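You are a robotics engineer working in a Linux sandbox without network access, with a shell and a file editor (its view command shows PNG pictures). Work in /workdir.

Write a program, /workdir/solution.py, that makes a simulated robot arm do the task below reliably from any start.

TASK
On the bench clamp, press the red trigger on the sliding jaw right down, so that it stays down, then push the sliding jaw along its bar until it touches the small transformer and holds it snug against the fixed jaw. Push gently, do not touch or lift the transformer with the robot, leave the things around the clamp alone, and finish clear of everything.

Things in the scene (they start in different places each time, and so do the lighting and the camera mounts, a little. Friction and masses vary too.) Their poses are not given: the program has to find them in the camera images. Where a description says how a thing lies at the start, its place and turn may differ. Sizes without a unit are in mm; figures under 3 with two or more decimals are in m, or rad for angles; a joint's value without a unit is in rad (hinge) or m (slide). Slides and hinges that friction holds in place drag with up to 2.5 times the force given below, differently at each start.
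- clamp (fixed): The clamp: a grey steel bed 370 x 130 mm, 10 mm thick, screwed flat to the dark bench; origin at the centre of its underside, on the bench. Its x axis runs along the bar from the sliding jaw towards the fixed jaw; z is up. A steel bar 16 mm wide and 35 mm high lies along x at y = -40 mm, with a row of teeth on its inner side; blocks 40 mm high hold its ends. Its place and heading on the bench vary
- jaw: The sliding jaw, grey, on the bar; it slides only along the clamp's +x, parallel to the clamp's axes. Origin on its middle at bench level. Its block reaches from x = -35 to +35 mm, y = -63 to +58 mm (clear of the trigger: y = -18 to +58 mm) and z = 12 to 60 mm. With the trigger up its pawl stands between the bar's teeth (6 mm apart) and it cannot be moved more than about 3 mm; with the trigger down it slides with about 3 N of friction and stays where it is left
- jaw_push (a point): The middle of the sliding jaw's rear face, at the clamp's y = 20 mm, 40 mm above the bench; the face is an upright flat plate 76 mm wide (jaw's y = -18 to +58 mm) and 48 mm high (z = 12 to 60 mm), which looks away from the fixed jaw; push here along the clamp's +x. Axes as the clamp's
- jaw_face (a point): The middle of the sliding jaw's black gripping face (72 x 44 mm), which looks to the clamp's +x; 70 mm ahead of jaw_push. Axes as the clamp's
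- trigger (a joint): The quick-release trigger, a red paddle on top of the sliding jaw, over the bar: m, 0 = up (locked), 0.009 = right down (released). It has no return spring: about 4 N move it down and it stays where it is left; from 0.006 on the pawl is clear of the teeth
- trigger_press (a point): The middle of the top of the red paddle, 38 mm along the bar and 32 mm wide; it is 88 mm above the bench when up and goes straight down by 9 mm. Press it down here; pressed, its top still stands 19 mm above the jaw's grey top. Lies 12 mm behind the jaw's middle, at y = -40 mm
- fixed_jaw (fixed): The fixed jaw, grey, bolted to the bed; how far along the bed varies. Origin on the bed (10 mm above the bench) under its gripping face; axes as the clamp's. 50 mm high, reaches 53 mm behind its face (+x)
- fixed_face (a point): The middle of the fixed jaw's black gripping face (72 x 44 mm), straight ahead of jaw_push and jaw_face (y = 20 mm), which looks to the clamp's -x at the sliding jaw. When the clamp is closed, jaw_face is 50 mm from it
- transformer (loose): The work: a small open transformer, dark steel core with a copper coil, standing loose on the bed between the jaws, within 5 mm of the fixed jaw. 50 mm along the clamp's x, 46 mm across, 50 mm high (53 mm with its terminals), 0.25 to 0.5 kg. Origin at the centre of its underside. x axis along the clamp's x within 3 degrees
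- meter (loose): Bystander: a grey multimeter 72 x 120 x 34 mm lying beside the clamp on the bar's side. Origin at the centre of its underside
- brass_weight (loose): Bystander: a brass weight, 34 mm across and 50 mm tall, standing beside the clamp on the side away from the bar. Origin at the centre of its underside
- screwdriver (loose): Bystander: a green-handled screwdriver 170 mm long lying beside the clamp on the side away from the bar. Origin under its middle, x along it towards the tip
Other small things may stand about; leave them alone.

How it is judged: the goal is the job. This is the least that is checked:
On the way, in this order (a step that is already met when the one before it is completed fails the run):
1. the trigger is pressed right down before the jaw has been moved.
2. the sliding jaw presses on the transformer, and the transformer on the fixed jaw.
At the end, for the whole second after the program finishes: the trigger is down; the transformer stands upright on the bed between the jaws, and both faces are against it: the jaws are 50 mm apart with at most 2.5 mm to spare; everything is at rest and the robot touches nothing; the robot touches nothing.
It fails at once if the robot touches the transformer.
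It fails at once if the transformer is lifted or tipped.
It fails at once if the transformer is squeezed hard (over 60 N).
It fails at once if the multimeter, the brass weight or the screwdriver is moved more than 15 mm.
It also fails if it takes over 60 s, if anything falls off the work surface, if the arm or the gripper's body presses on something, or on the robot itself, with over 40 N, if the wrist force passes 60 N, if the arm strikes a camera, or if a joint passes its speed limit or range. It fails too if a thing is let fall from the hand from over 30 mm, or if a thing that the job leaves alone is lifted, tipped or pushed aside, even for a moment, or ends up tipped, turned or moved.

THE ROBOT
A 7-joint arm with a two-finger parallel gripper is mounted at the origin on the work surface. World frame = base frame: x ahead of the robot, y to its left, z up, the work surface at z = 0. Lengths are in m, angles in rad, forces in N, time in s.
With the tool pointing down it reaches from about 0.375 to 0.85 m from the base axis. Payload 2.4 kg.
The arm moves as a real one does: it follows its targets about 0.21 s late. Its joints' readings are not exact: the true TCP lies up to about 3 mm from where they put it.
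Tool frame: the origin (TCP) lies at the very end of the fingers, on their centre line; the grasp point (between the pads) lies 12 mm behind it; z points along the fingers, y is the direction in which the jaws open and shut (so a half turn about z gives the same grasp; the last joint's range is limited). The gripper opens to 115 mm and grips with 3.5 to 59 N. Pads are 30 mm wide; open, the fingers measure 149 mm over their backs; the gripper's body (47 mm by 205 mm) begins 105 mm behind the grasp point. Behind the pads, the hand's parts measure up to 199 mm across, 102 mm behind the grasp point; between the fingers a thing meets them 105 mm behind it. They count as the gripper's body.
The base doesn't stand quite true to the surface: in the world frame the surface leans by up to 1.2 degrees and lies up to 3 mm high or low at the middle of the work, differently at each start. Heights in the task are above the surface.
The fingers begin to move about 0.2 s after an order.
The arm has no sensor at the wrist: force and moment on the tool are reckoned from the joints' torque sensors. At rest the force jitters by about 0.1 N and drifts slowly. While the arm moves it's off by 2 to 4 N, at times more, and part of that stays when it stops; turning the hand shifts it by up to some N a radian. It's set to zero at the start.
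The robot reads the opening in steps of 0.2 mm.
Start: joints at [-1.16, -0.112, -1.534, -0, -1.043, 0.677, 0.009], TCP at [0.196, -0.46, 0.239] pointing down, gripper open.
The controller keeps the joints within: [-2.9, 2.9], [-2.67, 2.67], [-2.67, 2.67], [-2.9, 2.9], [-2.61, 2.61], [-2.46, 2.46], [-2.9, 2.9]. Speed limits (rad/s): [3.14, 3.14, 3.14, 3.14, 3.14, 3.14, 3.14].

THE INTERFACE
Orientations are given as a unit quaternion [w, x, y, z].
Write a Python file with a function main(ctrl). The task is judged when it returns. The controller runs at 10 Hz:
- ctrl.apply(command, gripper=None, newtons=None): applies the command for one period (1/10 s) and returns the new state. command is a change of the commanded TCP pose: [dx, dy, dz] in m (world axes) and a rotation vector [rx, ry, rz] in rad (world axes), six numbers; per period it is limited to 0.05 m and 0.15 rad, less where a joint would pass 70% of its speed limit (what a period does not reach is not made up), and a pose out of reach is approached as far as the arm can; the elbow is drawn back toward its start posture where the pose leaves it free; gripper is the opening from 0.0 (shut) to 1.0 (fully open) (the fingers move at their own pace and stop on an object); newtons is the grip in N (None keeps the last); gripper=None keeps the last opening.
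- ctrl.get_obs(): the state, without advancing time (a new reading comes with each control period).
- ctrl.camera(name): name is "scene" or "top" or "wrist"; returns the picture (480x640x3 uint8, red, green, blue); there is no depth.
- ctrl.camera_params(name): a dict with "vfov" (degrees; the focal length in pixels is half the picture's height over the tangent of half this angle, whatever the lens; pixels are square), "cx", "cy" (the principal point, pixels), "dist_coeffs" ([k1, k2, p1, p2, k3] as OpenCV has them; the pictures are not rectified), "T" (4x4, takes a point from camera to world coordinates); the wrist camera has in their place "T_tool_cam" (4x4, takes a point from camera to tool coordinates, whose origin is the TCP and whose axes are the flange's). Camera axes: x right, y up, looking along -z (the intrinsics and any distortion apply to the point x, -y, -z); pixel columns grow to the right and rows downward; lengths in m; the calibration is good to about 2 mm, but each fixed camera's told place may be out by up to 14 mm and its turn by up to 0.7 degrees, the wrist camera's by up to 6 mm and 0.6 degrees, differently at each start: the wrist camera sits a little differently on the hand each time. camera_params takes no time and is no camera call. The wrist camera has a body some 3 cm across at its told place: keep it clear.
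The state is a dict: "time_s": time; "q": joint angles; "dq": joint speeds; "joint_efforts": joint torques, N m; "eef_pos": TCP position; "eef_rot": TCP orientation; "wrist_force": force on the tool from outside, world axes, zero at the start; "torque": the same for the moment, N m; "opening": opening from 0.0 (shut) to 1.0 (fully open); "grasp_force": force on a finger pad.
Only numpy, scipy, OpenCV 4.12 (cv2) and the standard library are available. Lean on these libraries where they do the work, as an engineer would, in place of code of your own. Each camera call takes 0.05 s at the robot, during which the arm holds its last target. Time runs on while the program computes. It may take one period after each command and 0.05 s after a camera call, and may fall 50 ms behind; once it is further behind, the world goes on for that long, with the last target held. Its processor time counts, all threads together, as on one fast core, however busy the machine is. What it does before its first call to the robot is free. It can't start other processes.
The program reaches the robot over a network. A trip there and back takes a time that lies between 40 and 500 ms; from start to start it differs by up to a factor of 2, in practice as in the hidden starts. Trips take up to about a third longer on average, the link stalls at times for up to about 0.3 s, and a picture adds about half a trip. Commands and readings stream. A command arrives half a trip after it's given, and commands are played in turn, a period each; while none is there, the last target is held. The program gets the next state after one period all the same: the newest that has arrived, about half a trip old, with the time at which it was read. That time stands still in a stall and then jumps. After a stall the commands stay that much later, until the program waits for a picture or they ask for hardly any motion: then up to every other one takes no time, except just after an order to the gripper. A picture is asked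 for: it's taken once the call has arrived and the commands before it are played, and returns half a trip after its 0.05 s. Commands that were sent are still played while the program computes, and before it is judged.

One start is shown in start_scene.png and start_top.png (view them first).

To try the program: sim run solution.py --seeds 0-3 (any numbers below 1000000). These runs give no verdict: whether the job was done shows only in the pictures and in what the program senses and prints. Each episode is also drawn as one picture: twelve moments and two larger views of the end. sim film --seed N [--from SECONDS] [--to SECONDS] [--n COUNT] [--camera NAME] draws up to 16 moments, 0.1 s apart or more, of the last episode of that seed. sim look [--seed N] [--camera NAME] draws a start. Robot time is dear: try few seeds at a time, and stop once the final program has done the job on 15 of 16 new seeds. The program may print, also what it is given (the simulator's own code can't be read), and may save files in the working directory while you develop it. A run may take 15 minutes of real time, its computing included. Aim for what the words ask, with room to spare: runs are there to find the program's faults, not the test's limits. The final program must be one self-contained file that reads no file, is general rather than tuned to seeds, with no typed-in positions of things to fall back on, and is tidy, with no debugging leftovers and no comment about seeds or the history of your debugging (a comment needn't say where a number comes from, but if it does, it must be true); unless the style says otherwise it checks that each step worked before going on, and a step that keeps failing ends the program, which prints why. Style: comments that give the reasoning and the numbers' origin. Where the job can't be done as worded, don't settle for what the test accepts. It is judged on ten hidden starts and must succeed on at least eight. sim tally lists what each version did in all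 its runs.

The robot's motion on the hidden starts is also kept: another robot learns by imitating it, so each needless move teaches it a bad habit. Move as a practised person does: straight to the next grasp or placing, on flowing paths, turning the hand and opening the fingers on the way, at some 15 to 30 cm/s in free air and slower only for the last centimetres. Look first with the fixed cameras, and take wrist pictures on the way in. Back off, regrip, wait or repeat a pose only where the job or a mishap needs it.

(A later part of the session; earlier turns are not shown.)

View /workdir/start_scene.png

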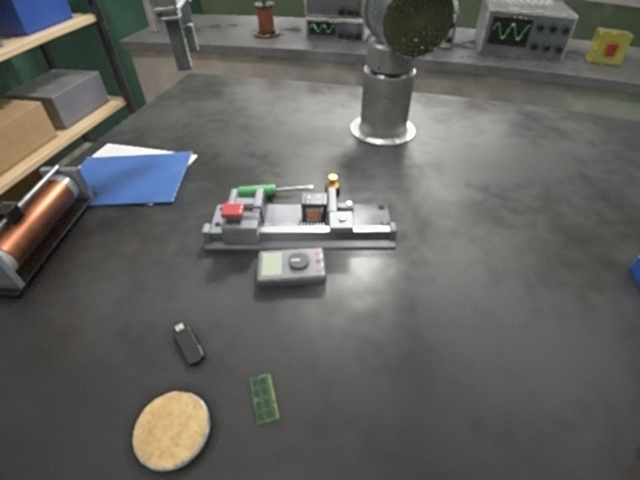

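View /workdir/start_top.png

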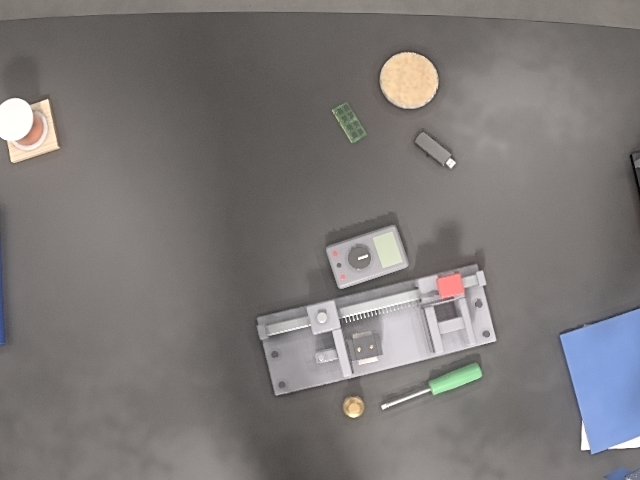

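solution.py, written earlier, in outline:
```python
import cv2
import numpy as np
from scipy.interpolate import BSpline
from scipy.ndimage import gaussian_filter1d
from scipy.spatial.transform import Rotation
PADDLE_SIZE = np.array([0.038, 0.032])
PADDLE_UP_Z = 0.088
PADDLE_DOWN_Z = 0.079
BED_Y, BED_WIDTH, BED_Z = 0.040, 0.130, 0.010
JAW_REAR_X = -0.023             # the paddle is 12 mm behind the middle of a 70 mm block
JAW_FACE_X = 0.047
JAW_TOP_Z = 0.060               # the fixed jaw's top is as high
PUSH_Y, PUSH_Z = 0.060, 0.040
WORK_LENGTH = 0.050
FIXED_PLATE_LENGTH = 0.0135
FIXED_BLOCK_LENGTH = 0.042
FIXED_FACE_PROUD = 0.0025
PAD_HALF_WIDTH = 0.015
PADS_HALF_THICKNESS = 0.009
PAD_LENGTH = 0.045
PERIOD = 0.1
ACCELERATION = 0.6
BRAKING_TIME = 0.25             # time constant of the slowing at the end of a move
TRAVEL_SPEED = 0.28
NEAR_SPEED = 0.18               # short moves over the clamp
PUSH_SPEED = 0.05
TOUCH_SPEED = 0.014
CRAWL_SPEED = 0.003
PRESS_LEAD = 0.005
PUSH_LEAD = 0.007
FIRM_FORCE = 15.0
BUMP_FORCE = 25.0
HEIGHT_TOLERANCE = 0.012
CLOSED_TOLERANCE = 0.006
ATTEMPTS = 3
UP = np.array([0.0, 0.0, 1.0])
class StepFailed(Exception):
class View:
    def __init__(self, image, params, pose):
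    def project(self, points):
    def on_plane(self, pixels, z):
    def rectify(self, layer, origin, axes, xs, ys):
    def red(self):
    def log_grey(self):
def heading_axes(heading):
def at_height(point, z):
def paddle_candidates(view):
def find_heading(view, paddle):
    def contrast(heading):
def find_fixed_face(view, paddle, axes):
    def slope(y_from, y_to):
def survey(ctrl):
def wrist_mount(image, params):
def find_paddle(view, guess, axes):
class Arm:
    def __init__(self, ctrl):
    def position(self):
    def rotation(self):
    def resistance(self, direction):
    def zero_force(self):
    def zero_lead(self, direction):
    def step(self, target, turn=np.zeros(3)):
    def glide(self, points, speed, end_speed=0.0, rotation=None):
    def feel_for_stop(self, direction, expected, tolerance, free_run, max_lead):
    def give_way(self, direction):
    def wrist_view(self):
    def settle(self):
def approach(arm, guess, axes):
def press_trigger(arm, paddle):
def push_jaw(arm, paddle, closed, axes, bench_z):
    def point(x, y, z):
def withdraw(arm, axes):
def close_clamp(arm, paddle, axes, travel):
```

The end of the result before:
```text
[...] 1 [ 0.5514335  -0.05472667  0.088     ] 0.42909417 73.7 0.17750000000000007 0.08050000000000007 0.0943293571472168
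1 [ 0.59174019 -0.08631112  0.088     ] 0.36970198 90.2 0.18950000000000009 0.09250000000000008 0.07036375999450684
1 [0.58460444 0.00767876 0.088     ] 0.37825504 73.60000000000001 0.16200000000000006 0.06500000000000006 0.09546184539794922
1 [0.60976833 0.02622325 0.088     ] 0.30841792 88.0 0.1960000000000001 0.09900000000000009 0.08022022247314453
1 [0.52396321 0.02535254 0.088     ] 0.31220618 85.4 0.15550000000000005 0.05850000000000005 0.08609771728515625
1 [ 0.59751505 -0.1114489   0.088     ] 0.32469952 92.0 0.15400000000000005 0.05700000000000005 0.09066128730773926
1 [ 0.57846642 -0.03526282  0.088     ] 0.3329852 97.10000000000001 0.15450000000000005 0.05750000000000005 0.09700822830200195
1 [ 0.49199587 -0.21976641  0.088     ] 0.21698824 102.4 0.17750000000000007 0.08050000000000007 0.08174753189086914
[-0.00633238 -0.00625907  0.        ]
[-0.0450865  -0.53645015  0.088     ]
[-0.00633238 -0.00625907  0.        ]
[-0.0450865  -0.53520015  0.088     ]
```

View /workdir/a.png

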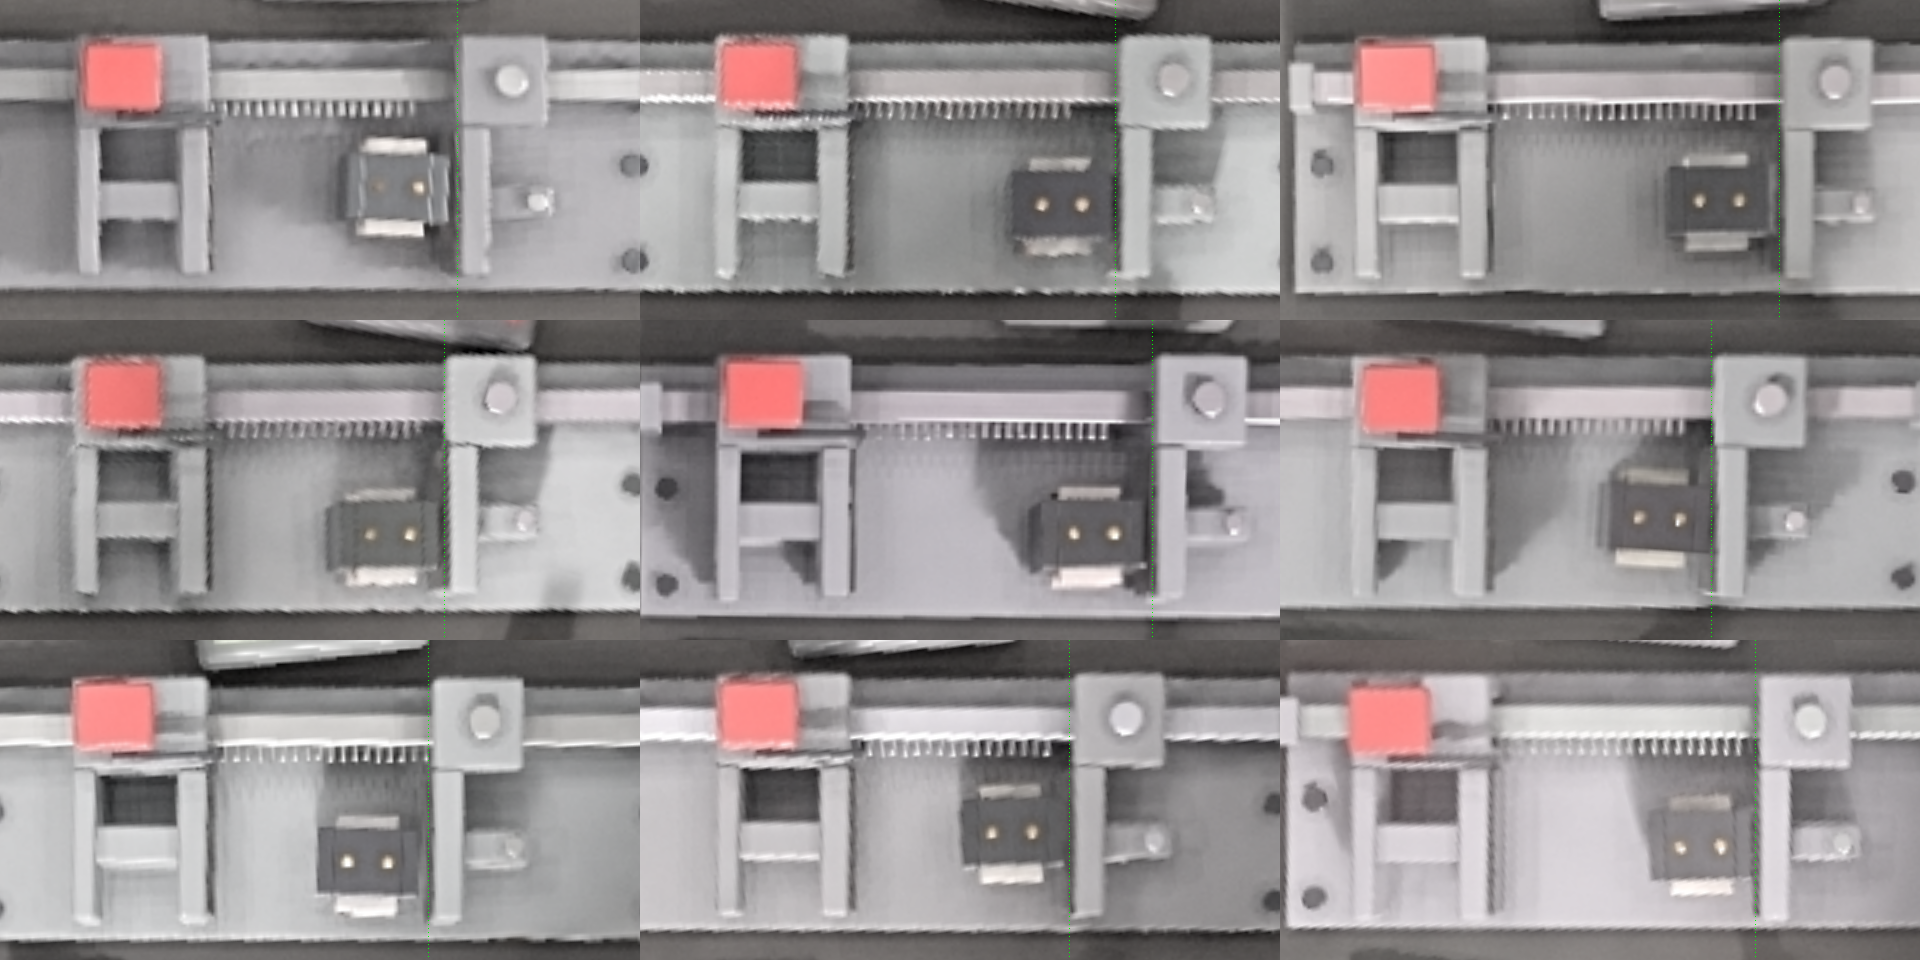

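```bash
cd /workdir; cat > hop.py <<'E'
import numpy as np
from scipy.interpolate import BSpline
c=np.array([[0,0,75],[0,0,99],[-52,60,90],[-52,60,40],[-42,60,40.]])
k=np.r_[0,0,np.linspace(0,1,4),1,1]; P=BSpline(k,c,2)(np.linspace(0,1,25))
def d(p,lo,hi):
    a=p+[-15,-17,0]; b=p+[15,17,60]; return np.linalg.norm(np.maximum(0,np.maximum(np.array(lo)-b,a-np.array(hi))))
for p in P: print(p.round(0),'paddle',round(d(p,[-19,-16,60],[19,16,79])),'jaw',round(d(p,[-23,-23,12],[47,98,60])))
E
python3 hop.py
cat > wrap.py <<'E'

import pickle, glob, os
_main=main
class _P:
    def __init__(s,c): s.c=c; s.log=[]; s.pics=[]; s.ev=[]
    def apply(s,cmd,**k):
        o=s.c.apply(cmd,**k); s.log.append((np.array(cmd),o)); return o
    def get_obs(s): return s.c.get_obs()
    def camera_params(s,n): return s.c.camera_params(n)
    def camera(s,n):
        b=s.c.get_obs(); im=s.c.camera(n); s.pics.append((n,im,s.c.camera_params(n),b,s.c.get_obs(),len(s.log))); return im
def main(ctrl):
    P=_P(ctrl); o0=ctrl.get_obs(); G=globals(); info={}
    def spy(name):
        f=G[name]
        def g(*a,**k):
            r=f(*a,**k); info[name]=r; return r
        G[name]=g
    for n in ('survey','find_paddle','wrist_mount','press_trigger'): spy(n)
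    ff=Arm.feel_for_stop
    def feel(s,d,e,*a,**k):
        i=len(P.log)
        try: ff(s,d,e,*a,**k)
        finally: print('stop err mm',round((s.position-e)@d*1000,1),'F',round(s.resistance(d),1),'creep steps',len(P.log)-i,'t',s.state['time_s'])
    Arm.feel_for_stop=feel
    _main(P); n=len(P.log); print('end',ctrl.get_obs()['time_s'])
    print('mount',((info['wrist_mount']-ctrl.camera_params('wrist')['T_tool_cam'])[:3,3]*1000).round(1),'top err',((info['find_paddle']-info['survey'][0])@info['survey'][1]*1000).round(1),'travel',info['survey'][2])
    A=info['survey'][1]; P.camera('scene')
    for i in range(10): P.apply(np.r_[A@[.0165,-.002,0],0,0,0],gripper=1.0)
    for i in range(5): P.apply(np.zeros(6))
    P.camera('wrist')
    pickle.dump(dict(o0=o0,log=P.log,pics=P.pics,info=info,n=n),open(f'data/r_{os.getpid()}_{abs(hash(P.pics[0][1].tobytes()))%9999}.pkl','wb'))
E
cat solution.py wrap.py > dev.py; sim run dev.py --seeds 2-4; ls -t data
```

```text
[ 0.  0. 75.] paddle 0 jaw 15
[-0.  0. 81.] paddle 2 jaw 21
[-2.  2. 85.] paddle 6 jaw 25
[-4.  4. 89.] paddle 10 jaw 29
[-6.  8. 92.] paddle 13 jaw 32
[-10.  12.  94.] paddle 15 jaw 34
[-15.  17.  95.] paddle 16 jaw 35
[-20.  23.  95.] paddle 16 jaw 35
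[-26.  30.  94.] paddle 16 jaw 34
[-32.  37.  93.] paddle 15 jaw 33
[-37.  43.  91.] paddle 16 jaw 31
[-42.  48.  88.] paddle 20 jaw 29
[-45.  52.  85.] paddle 23 jaw 26
[-48.  56.  81.] paddle 27 jaw 23
[-50.  58.  76.] paddle 30 jaw 20
[-52.  60.  71.] paddle 32 jaw 17
[-52.  60.  65.] paddle 32 jaw 15
[-52.  60.  59.] paddle 32 jaw 14
[-51.  60.  54.] paddle 32 jaw 13
[-51.  60.  50.] paddle 32 jaw 13
[-50.  60.  46.] paddle 31 jaw 12
[-48.  60.  44.] paddle 30 jaw 10
[-46.  60.  42.] paddle 30 jaw 8
[-44.  60.  40.] paddle 29 jaw 6
[-42.  60.  40.] paddle 28 jaw 4
seed 2: ran (14.69 s, 0.06 s of it while the program computed)
  peaks (forces smoothed over 0.04 s; joint_speed as a share of its limit): {'wrist_N': 24.95, 'joint_speed': 0.3}
  printed:
    stop err mm -0.1 F 17.5 creep steps 17 t 5.6333
    stop err mm 4.7 F 15.2 creep steps 17 t 10.0333
    Done: the trigger is down and the jaw is firm against the transformer.
    end 11.3417
    mount [-7.6  0.4  0. ] top err [-11.   8.   0.] travel 0.08250000000000006
seed 3: ran (15.4 s, 0.06 s of it while the program computed)
  peaks (forces smoothed over 0.04 s; joint_speed as a share of its limit): {'wrist_N': 24.03, 'joint_speed': 0.25}
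  printed:
    stop err mm 0.8 F 18.0 creep steps 18 t 5.775
    stop err mm 6.0 F 16.1 creep steps 19 t 10.575
    Done: the trigger is down and the jaw is firm against the transformer.
    end 11.975
    mount [-3.8 -1.3  0. ] top err [1. 3. 0.] travel 0.09350000000000007
seed 4: ran (14.72 s, 0.05 s of it while the program computed)
  peaks (forces smoothed over 0.04 s; joint_speed as a share of its limit): {'wrist_N': 18.94, 'joint_speed': 0.3}
  printed:
    stop err mm -4.1 F 15.2 creep steps 20 t 6.15
    stop err mm 3.2 F 17.1 creep steps 17 t 10.15
    Done: the trigger is down and the jaw is firm against the transformer.
    end 11.45
    mount [-1.3 -0.6 -0. ] top err [ -6.5 -11.8   0. ] travel 0.06550000000000006
seed 2 drawn, picture: /workdir/pics/film_5_2.png
seed 3 drawn, picture: /workdir/pics/film_5_3.png
seed 4 drawn, picture: /workdir/pics/film_5_4.png
3 run
r_2892_4498.pkl
r_2890_7021.pkl
r_2893_9059.pkl
p1.pkl
s_0.pkl
```

```bash
cd /workdir; cat > ana.py <<'E'
from solution import *; import pickle,glob,sys,os
np.set_printoptions(precision=1,suppress=True,linewidth=200)
fs=sorted(glob.glob('data/r_*.pkl'),key=os.path.getmtime)[-int(sys.argv[1]):]
rows=[]
for f in fs:
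    D=pickle.load(open(f,'rb')); A=D['info']['survey'][1]; pad=D['info']['find_paddle']
    n,im,p,b,a,k=D['pics'][1]; print(f,D['o0']['eef_pos']*1000,'pic dt',a['time_s']-b['time_s'],(a['eef_pos']-b['eef_pos'])@A*1000, 'left',(D['o0']['eef_pos']+sum(c[:3] for c,o in D['log'][:k])-a['eef_pos'])@A*1000)
    w=cv2.resize(im[160:400,170:410],None,fx=2.5,fy=2.5,interpolation=cv2.INTER_CUBIC)
    v=View(im,p,D['info']['wrist_mount'])
    for q in v.project(np.array([[-.015,-.009,0],[-.015,.009,0],[-.015,.009,-.045],[-.015,-.009,-.045]])): cv2.circle(w,tuple(((q-[170,160]+.5)*2.5).astype(int)),2,(0,255,255),-1)
    e=cv2.resize(D['pics'][-1][1][60:300,220:460],None,fx=2.5,fy=2.5,interpolation=cv2.INTER_CUBIC)
    s=View(D['pics'][-2][1],D['pics'][-2][2],D['pics'][-2][2]['T']); u=s.project((pad+A[:,0]*.1)[None])[0].astype(int)
    s=cv2.resize(D['pics'][-2][1][u[1]-75:u[1]+75,u[0]-75:u[0]+75],None,fx=4,fy=4,interpolation=cv2.INTER_CUBIC)
    rows.append(np.hstack([w,e,s]))
    if len(sys.argv)>2 and f==fs[int(sys.argv[2])]:
        t=D['o0']['eef_pos'].copy(); last=t.copy()
        for c,o in D['log'][:D['n']]:
            t=t+c[:3]; print(round(o['time_s'],2),'cmd',(t-pad)@A*1000,'v',round(np.linalg.norm(c[:3])*1e4),'pos',(o['eef_pos']-pad)@A*1000,'v',round(np.linalg.norm(o['eef_pos']-last)*1e4),'F',o['wrist_force']@A, round(abs(o['dq']).max(),3)); last=o['eef_pos']
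cv2.imwrite('a.png',np.vstack(rows)[...,::-1])
E
python3 ana.py 3 1
```

View /workdir/a.png

```text
data/r_2893_9059.pkl [ 193.7 -454.5  230. ] pic dt 0.16670000000000007 [ 7.5 -5.9  1.7] left [ 8.5  0.6 -7.9]
data/r_2890_7021.pkl [ 195.5 -458.2  235.5] pic dt 0.23330000000000028 [11.3 -7.9 -0.4] left [ 4.8 -1.7 -3.2]
0.33 cmd [-445.9  257.2  146.9] v 60 pos [-451.1  260.1  147.5] v 1 F [-0.1 -0.  -0.2] 0.002
0.41 cmd [-435.5  251.3  145.9] v 120 pos [-451.1  260.1  147.5] v 0 F [-0.1 -0.1 -0.1] 0.001
0.53 cmd [-419.9  242.5  144.3] v 180 pos [-450.8  259.8  147.6] v 5 F [-1.   0.6 -0.5] 0.129
0.62 cmd [-399.1  230.7  142.2] v 240 pos [-447.8  255.7  149.9] v 56 F [-0.7  0.1 -0. ] 0.264
0.72 cmd [-374.9  216.9  139.8] v 280 pos [-438.7  249.3  150.2] v 111 F [-0.9 -0.2  0.2] 0.431
0.82 cmd [-350.6  203.1  137.4] v 280 pos [-423.9  241.   148.6] v 170 F [-1.9  0.1 -0.4] 0.615
0.91 cmd [-326.3  189.3  134.9] v 280 pos [-406.5  230.6  147.2] v 203 F [-2.1  0.4 -0.5] 0.759
1.02 cmd [-302.1  175.5  132.5] v 280 pos [-380.5  215.4  144.9] v 302 F [-1.8  0.2  1. ] 0.862
1.12 cmd [-277.8  161.8  130. ] v 280 pos [-358.8  202.8  142.9] v 252 F [-3.   0.6  1.3] 0.901
1.22 cmd [-253.6  148.   127.6] v 280 pos [-334.8  189.1  140.6] v 278 F [-1.5  0.6  1.2] 0.926
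1.32 cmd [-229.3  134.2  125.2] v 280 pos [-308.6  174.2  138. ] v 303 F [-1.3  0.9  0.5] 0.939
1.42 cmd [-205.1  120.4  122.7] v 280 pos [-286.3  161.6  135.7] v 257 F [-1.2 -0.7 -0.7] 0.911
1.51 cmd [-180.8  106.7  120.3] v 280 pos [-264.5  150.4  133.7] v 246 F [-2.6 -0.2 -1.1] 0.912
1.62 cmd [-156.6   92.9  117.9] v 280 pos [-238.6  136.8  133.2] v 293 F [-1.8  0.3  0.7] 0.919
1.72 cmd [-132.3   79.1  115.4] v 280 pos [-214.   125.1  128.3] v 277 F [-2.1  1.4 -0.7] 0.919
1.82 cmd [-108.1   65.3  113. ] v 280 pos [-189.8  112.1  124.8] v 277 F [-2.5  1.1 -1.8] 0.91
1.91 cmd [-83.8  51.5 110.5] v 280 pos [-168.    98.7  122.8] v 256 F [-2.   0.5  0.2] 0.895
2.02 cmd [-59.6  37.8 108.1] v 280 pos [-140.    81.7  119.9] v 329 F [-1.9 -0.3  0. ] 0.873
2.12 cmd [-35.3  24.  105.7] v 280 pos [-115.8   68.2  117.4] v 278 F [-2.4  0.7 -0.3] 0.853
2.22 cmd [-11.6  10.5 103.3] v 274 pos [-93.6  55.7 115.1] v 256 F [-2.2  1.2  0.6] 0.831
2.32 cmd [  2.7   2.4 101.8] v 164 pos [-69.5  42.  112.5] v 279 F [-1.8  1.6  1. ] 0.806
2.41 cmd [ 11.2  -2.4 101. ] v 99 pos [-47.3  29.6 110.2] v 255 F [-2.1 -0.   0.8] 0.765
2.52 cmd [ 16.3  -5.4 100.5] v 59 pos [-23.   16.2 107.2] v 279 F [-1.   0.2 -1.7] 0.597
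2.62 cmd [ 19.4  -7.1 100.2] v 36 pos [ -6.3   7.5 104.9] v 190 F [-1.6  0.3 -0.6] 0.419
2.72 cmd [ 21.  -8. 100.] v 18 pos [  4.9   1.5 103.6] v 128 F [-2.1 -0.2  0.9] 0.28
3.04 cmd [19.  -7.2 94.4] v 60 pos [ 17.7  -7.4 103.1] v 156 F [-2.1  0.3 -0.5] 0.039
3.13 cmd [15.2 -5.8 83.1] v 120 pos [ 18.3  -8.  103.2] v 8 F [-2.2  0.3 -0.4] 0.016
3.23 cmd [10.1 -3.8 66. ] v 180 pos [ 18.4  -8.3 102.9] v 4 F [-2.2  0.3 -0.3] 0.009
3.34 cmd [ 5.7 -2.2 48.6] v 180 pos [ 18.4  -9.7 100.9] v 24 F [-1.7 -0.6  2.2] 0.142
3.44 cmd [ 2.4 -0.9 30.9] v 180 pos [16.5 -7.9 89. ] v 121 F [-0.8 -1.1  1. ] 0.281
3.54 cmd [ 0.8 -0.3 17.9] v 131 pos [11.3 -5.  73.3] v 168 F [-1.8 -0.8  1.6] 0.293
3.64 cmd [ 0.2 -0.1 10.1] v 79 pos [ 6.5 -3.5 56.5] v 175 F [-1.5 -0.8  2.3] 0.286
3.74 cmd [ 0.  -0.   5.4] v 47 pos [ 2.5 -1.6 39.7] v 174 F [-1.5  0.1  1.2] 0.237
3.84 cmd [ 0.  -0.   2.5] v 28 pos [ 0.1 -0.5 26.2] v 138 F [-1.   0.7  1.7] 0.158
3.94 cmd [0.  0.  1.8] v 8 pos [-1.  -0.4 17.2] v 91 F [-1.   0.3  1.9] 0.1
4.04 cmd [0.  0.  0.4] v 14 pos [-1.5 -0.7 11.5] v 57 F [-1.4 -0.4  1.8] 0.065
4.14 cmd [ 0.  0. -1.] v 14 pos [-1.7 -0.7  8. ] v 35 F [-1.5 -0.5  2.2] 0.034
4.23 cmd [ 0.   0.  -2.4] v 14 pos [-1.7 -0.9  6.2] v 18 F [-1.4 -0.1  2.6] 0.026
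4.34 cmd [ 0.   0.  -3.8] v 14 pos [-1.7 -1.   4.5] v 17 F [-1.2 -0.7  2.6] 0.02
4.44 cmd [ 0.   0.  -5.2] v 14 pos [-1.8 -0.8  2.9] v 17 F [-0.8 -1.   2.9] 0.019
4.54 cmd [ 0.   0.  -6.6] v 14 pos [-1.8 -0.7  1.3] v 16 F [-0.8 -1.   3.2] 0.018
4.64 cmd [ 0.   0.  -6.9] v 3 pos [-1.8 -0.7  0.1] v 12 F [-0.5 -0.4  6.5] 0.01
4.74 cmd [ 0.   0.  -8.1] v 12 pos [-1.8 -0.7 -0.8] v 9 F [-0.5 -0.3  6.7] 0.024
4.84 cmd [ 0.   0.  -9.1] v 9 pos [-1.8 -0.7 -2.5] v 17 F [-0.4 -0.7  6.3] 0.015
4.94 cmd [  0.    0.  -10.5] v 14 pos [-1.8 -0.7 -3.5] v 10 F [-0.5 -0.8  6.5] 0.012
5.04 cmd [  0.    0.  -11.7] v 12 pos [-1.8 -0.7 -4.5] v 11 F [-0.3 -0.8  6.2] 0.013
5.14 cmd [  0.    0.  -12.8] v 11 pos [-1.7 -0.7 -5.6] v 11 F [-0.3 -0.9  6.3] 0.014
5.24 cmd [  0.    0.  -13.8] v 11 pos [-1.7 -0.7 -6.9] v 13 F [-0.3 -0.7  6.3] 0.014
5.34 cmd [  0.    0.  -15.1] v 13 pos [-1.7 -0.7 -8.1] v 12 F [-0.3 -0.7  6.3] 0.014
5.44 cmd [  0.    0.  -16.3] v 12 pos [-1.7 -0.8 -8.8] v 7 F [-0.   0.2  7.6] 0.012
5.55 cmd [  0.   0. -17.] v 7 pos [-1.7 -0.8 -8.9] v 1 F [-0.3  1.5 15.7] 0.005
5.63 cmd [  0.    0.  -17.3] v 3 pos [-1.7 -0.8 -8.9] v 1 F [-0.4  2.6 19.4] 0.005
5.73 cmd [ -0.5   0.5 -11.3] v 60 pos [-1.7 -0.9 -9. ] v 1 F [-0.4  3.6 24.2] 0.003
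5.84 cmd [-4.8  5.7 -1.7] v 117 pos [-1.7 -0.9 -9. ] v 0 F [-0.5  4.4 27.4] 0.001
5.94 cmd [-15.7  18.8   3.2] v 178 pos [-1.7 -0.9 -9. ] v 0 F [-0.4  4.5 27.5] 0.002
6.04 cmd [-27.3  32.5   2.4] v 180 pos [-1.8 -0.8 -8.9] v 2 F [ 2.7  1.7 13.9] 0.059
6.14 cmd [-38.5  45.9  -1.8] v 180 pos [-7.   5.2 -7. ] v 81 F [-0.  -1.8  0.4] 0.263
6.24 cmd [-47.7  56.9 -12.2] v 177 pos [-15.3  15.3  -0.6] v 145 F [ 0.2 -2.   0.9] 0.381
6.34 cmd [-50.3  60.  -29.4] v 177 pos [-25.5  25.6   2.4] v 148 F [-1.  -2.7  0.6] 0.367
6.45 cmd [-47.9  60.  -44.6] v 154 pos [-37.   39.1  -0.8] v 180 F [-1.  -0.5  1. ] 0.395
6.54 cmd [-41.7  60.  -51. ] v 89 pos [-45.1  48.   -8.2] v 141 F [-1.9  0.1  1.6] 0.341
6.64 cmd [-40.3  60.  -51.1] v 14 pos [-49.4  56.4 -21.7] v 165 F [-1.4  1.4  0.9] 0.277
6.74 cmd [-35.3  60.  -51.1] v 50 pos [-49.2  59.  -33.4] v 120 F [-0.4  0.3  0.3] 0.159
6.83 cmd [-30.3  60.  -51.1] v 50 pos [-48.4  58.3 -40.8] v 74 F [-2.1 -0.8  0.4] 0.075
6.94 cmd [-25.3  60.  -51.1] v 50 pos [-44.8  59.4 -45.3] v 59 F [-1.9 -0.1  0.2] 0.078
7.05 cmd [-20.3  60.  -51.1] v 50 pos [-39.5  58.6 -46.5] v 55 F [-2.2  0.   0.5] 0.1
7.14 cmd [-15.3  60.  -51.1] v 50 pos [-34.8  58.7 -47. ] v 48 F [-2.   0.1  0.3] 0.104
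7.24 cmd [-10.3  60.  -51.1] v 50 pos [-30.6  58.8 -47.3] v 41 F [-5.6  1.2  1.9] 0.139
7.33 cmd [ -5.3  60.  -51.1] v 50 pos [-25.6  58.8 -47.4] v 51 F [-4.9  1.2  3.4] 0.108
7.44 cmd [ -0.3  60.  -51.1] v 50 pos [-20.2  58.9 -48. ] v 54 F [-5.1  0.3  3.7] 0.101
7.54 cmd [  4.7  60.  -51.1] v 50 pos [-15.1  59.1 -48.6] v 52 F [-5.3 -0.   3. ] 0.1
7.64 cmd [  9.7  60.  -51.1] v 50 pos [-10.1  59.4 -49.3] v 50 F [-5.4 -0.4  3. ] 0.098
7.74 cmd [ 14.7  60.  -51.1] v 50 pos [ -5.1  59.7 -49.7] v 50 F [-5.5 -0.8  1.8] 0.099
7.84 cmd [ 19.7  60.  -51.1] v 50 pos [  0.   59.8 -49.6] v 52 F [-5.4 -1.  -1.5] 0.097
7.94 cmd [ 24.7  60.  -51.1] v 50 pos [  5.4  59.8 -49.4] v 54 F [-5.7 -1.5 -2.6] 0.097
8.04 cmd [ 29.7  60.  -51.1] v 50 pos [ 10.5  60.1 -49.1] v 51 F [-5.4 -1.6 -2.9] 0.097
8.14 cmd [ 33.7  60.  -51.1] v 40 pos [ 15.6  60.2 -48.8] v 51 F [-5.4 -0.9 -2.6] 0.098
8.24 cmd [ 36.1  60.  -51.1] v 24 pos [ 20.6  60.3 -48.6] v 50 F [-5.4 -0.4 -3. ] 0.098
8.34 cmd [ 36.2  60.  -51.1] v 1 pos [ 25.6  60.3 -48.5] v 49 F [-5.3 -0.4 -3.2] 0.088
8.44 cmd [ 37.6  60.  -51.1] v 14 pos [ 29.7  60.3 -48.4] v 42 F [-4.9 -0.9 -3.2] 0.067
8.54 cmd [ 39.   60.  -51.1] v 14 pos [ 32.5  60.3 -48.3] v 28 F [-4.9 -0.4 -3. ] 0.036
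8.64 cmd [ 40.4  60.  -51.1] v 14 pos [ 33.8  60.3 -48.3] v 13 F [-5.6 -0.2 -2.9] 0.029
8.74 cmd [ 41.8  60.  -51.1] v 14 pos [ 35.1  60.3 -48.3] v 13 F [-5.4  0.1 -3.1] 0.029
8.84 cmd [ 43.2  60.  -51.1] v 14 pos [ 36.5  60.3 -48.3] v 13 F [-5.5  0.1 -2.8] 0.028
8.95 cmd [ 44.6  60.  -51.1] v 14 pos [ 38.   60.3 -48.2] v 15 F [-5.3  0.3 -3. ] 0.029
9.04 cmd [ 46.   60.  -51.1] v 14 pos [ 39.3  60.3 -48.2] v 13 F [-5.4  0.7 -2.8] 0.027
9.14 cmd [ 47.4  60.  -51.1] v 14 pos [ 40.8  60.3 -48.2] v 14 F [-5.6  1.  -2.5] 0.029
9.25 cmd [ 48.8  60.  -51.1] v 14 pos [ 42.3  60.3 -48.2] v 15 F [-5.6  1.3 -2.4] 0.027
9.34 cmd [ 50.2  60.  -51.1] v 14 pos [ 43.6  60.3 -48.2] v 13 F [-5.6  1.6 -2.1] 0.026
9.44 cmd [ 51.6  60.  -51.1] v 14 pos [ 45.   60.3 -48.2] v 14 F [-5.8  2.1 -1.6] 0.028
9.55 cmd [ 53.   60.  -51.1] v 14 pos [ 46.6  59.9 -48. ] v 16 F [-6.   2.4 -0.9] 0.027
9.62 cmd [ 54.4  60.  -51.1] v 14 pos [ 47.4  59.8 -48. ] v 8 F [-6.7  2.7 -0.3] 0.022
9.74 cmd [ 55.8  60.  -51.1] v 14 pos [ 49.1  59.8 -48. ] v 17 F [-6.5  2.5  0.3] 0.028
9.84 cmd [ 57.2  60.  -51.1] v 14 pos [ 49.2  59.9 -47.9] v 1 F [-11.1   2.3   0.9] 0.02
9.94 cmd [ 57.8  60.  -51.1] v 7 pos [ 49.2  59.9 -47.9] v 0 F [-14.5   1.8   1. ] 0.022
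10.03 cmd [ 58.1  60.  -51.1] v 3 pos [ 49.2  59.9 -47.9] v 0 F [-16.6   1.6   1.4] 0.023
10.14 cmd [ 52.5  60.  -49.4] v 59 pos [ 49.2  59.9 -47.9] v 0 F [-19.1   1.3   1.5] 0.019
10.24 cmd [ 45.3  60.  -40. ] v 118 pos [ 49.2  59.9 -47.9] v 0 F [-20.6   1.1   1.8] 0.013
10.34 cmd [ 40.2  60.  -22.8] v 180 pos [ 49.2  59.9 -47.9] v 0 F [-20.4   1.1   1.4] 0.003
10.44 cmd [37.8 60.  -5. ] v 180 pos [ 49.1  59.9 -47.8] v 0 F [-15.6   0.6  -1.8] 0.075
10.55 cmd [36.6 60.  13. ] v 180 pos [ 49.   59.8 -43.3] v 46 F [-2.2  1.  -2.8] 0.154
10.64 cmd [36.3 60.  23.9] v 109 pos [ 45.6  57.4 -28.9] v 149 F [-1.5 -0.8 -1.8] 0.206
10.74 cmd [36.2 60.  30.5] v 65 pos [ 41.3  57.5 -11.2] v 183 F [-1.  -0.8 -1.7] 0.201
10.84 cmd [36.1 60.  34.4] v 39 pos [38.3 57.1  6.3] v 178 F [-2.4 -0.2 -0.8] 0.175
10.94 cmd [36.1 60.  36.7] v 24 pos [36.7 57.2 19.9] v 136 F [-2.3 -0.7 -1.3] 0.137
11.05 cmd [36.1 60.  36.8] v 0 pos [35.6 58.4 28.9] v 91 F [-2.3 -0.8 -1.2] 0.091
11.15 cmd [36.1 60.  36.8] v 0 pos [35.  59.1 34. ] v 52 F [-1.7 -0.6 -1.2] 0.058
11.24 cmd [36.1 60.  36.8] v 0 pos [34.8 59.4 37. ] v 30 F [-1.9 -0.4 -0.8] 0.034
11.34 cmd [36.1 60.  36.8] v 0 pos [34.7 59.5 38.5] v 15 F [-2.  -0.6 -0.8] 0.015
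data/r_2892_4498.pkl [ 194.9 -458.5  235.4] pic dt 0.25 [ 10.  -13.2  -0.3] left [ 4.3 -2.7 -3.3]
```

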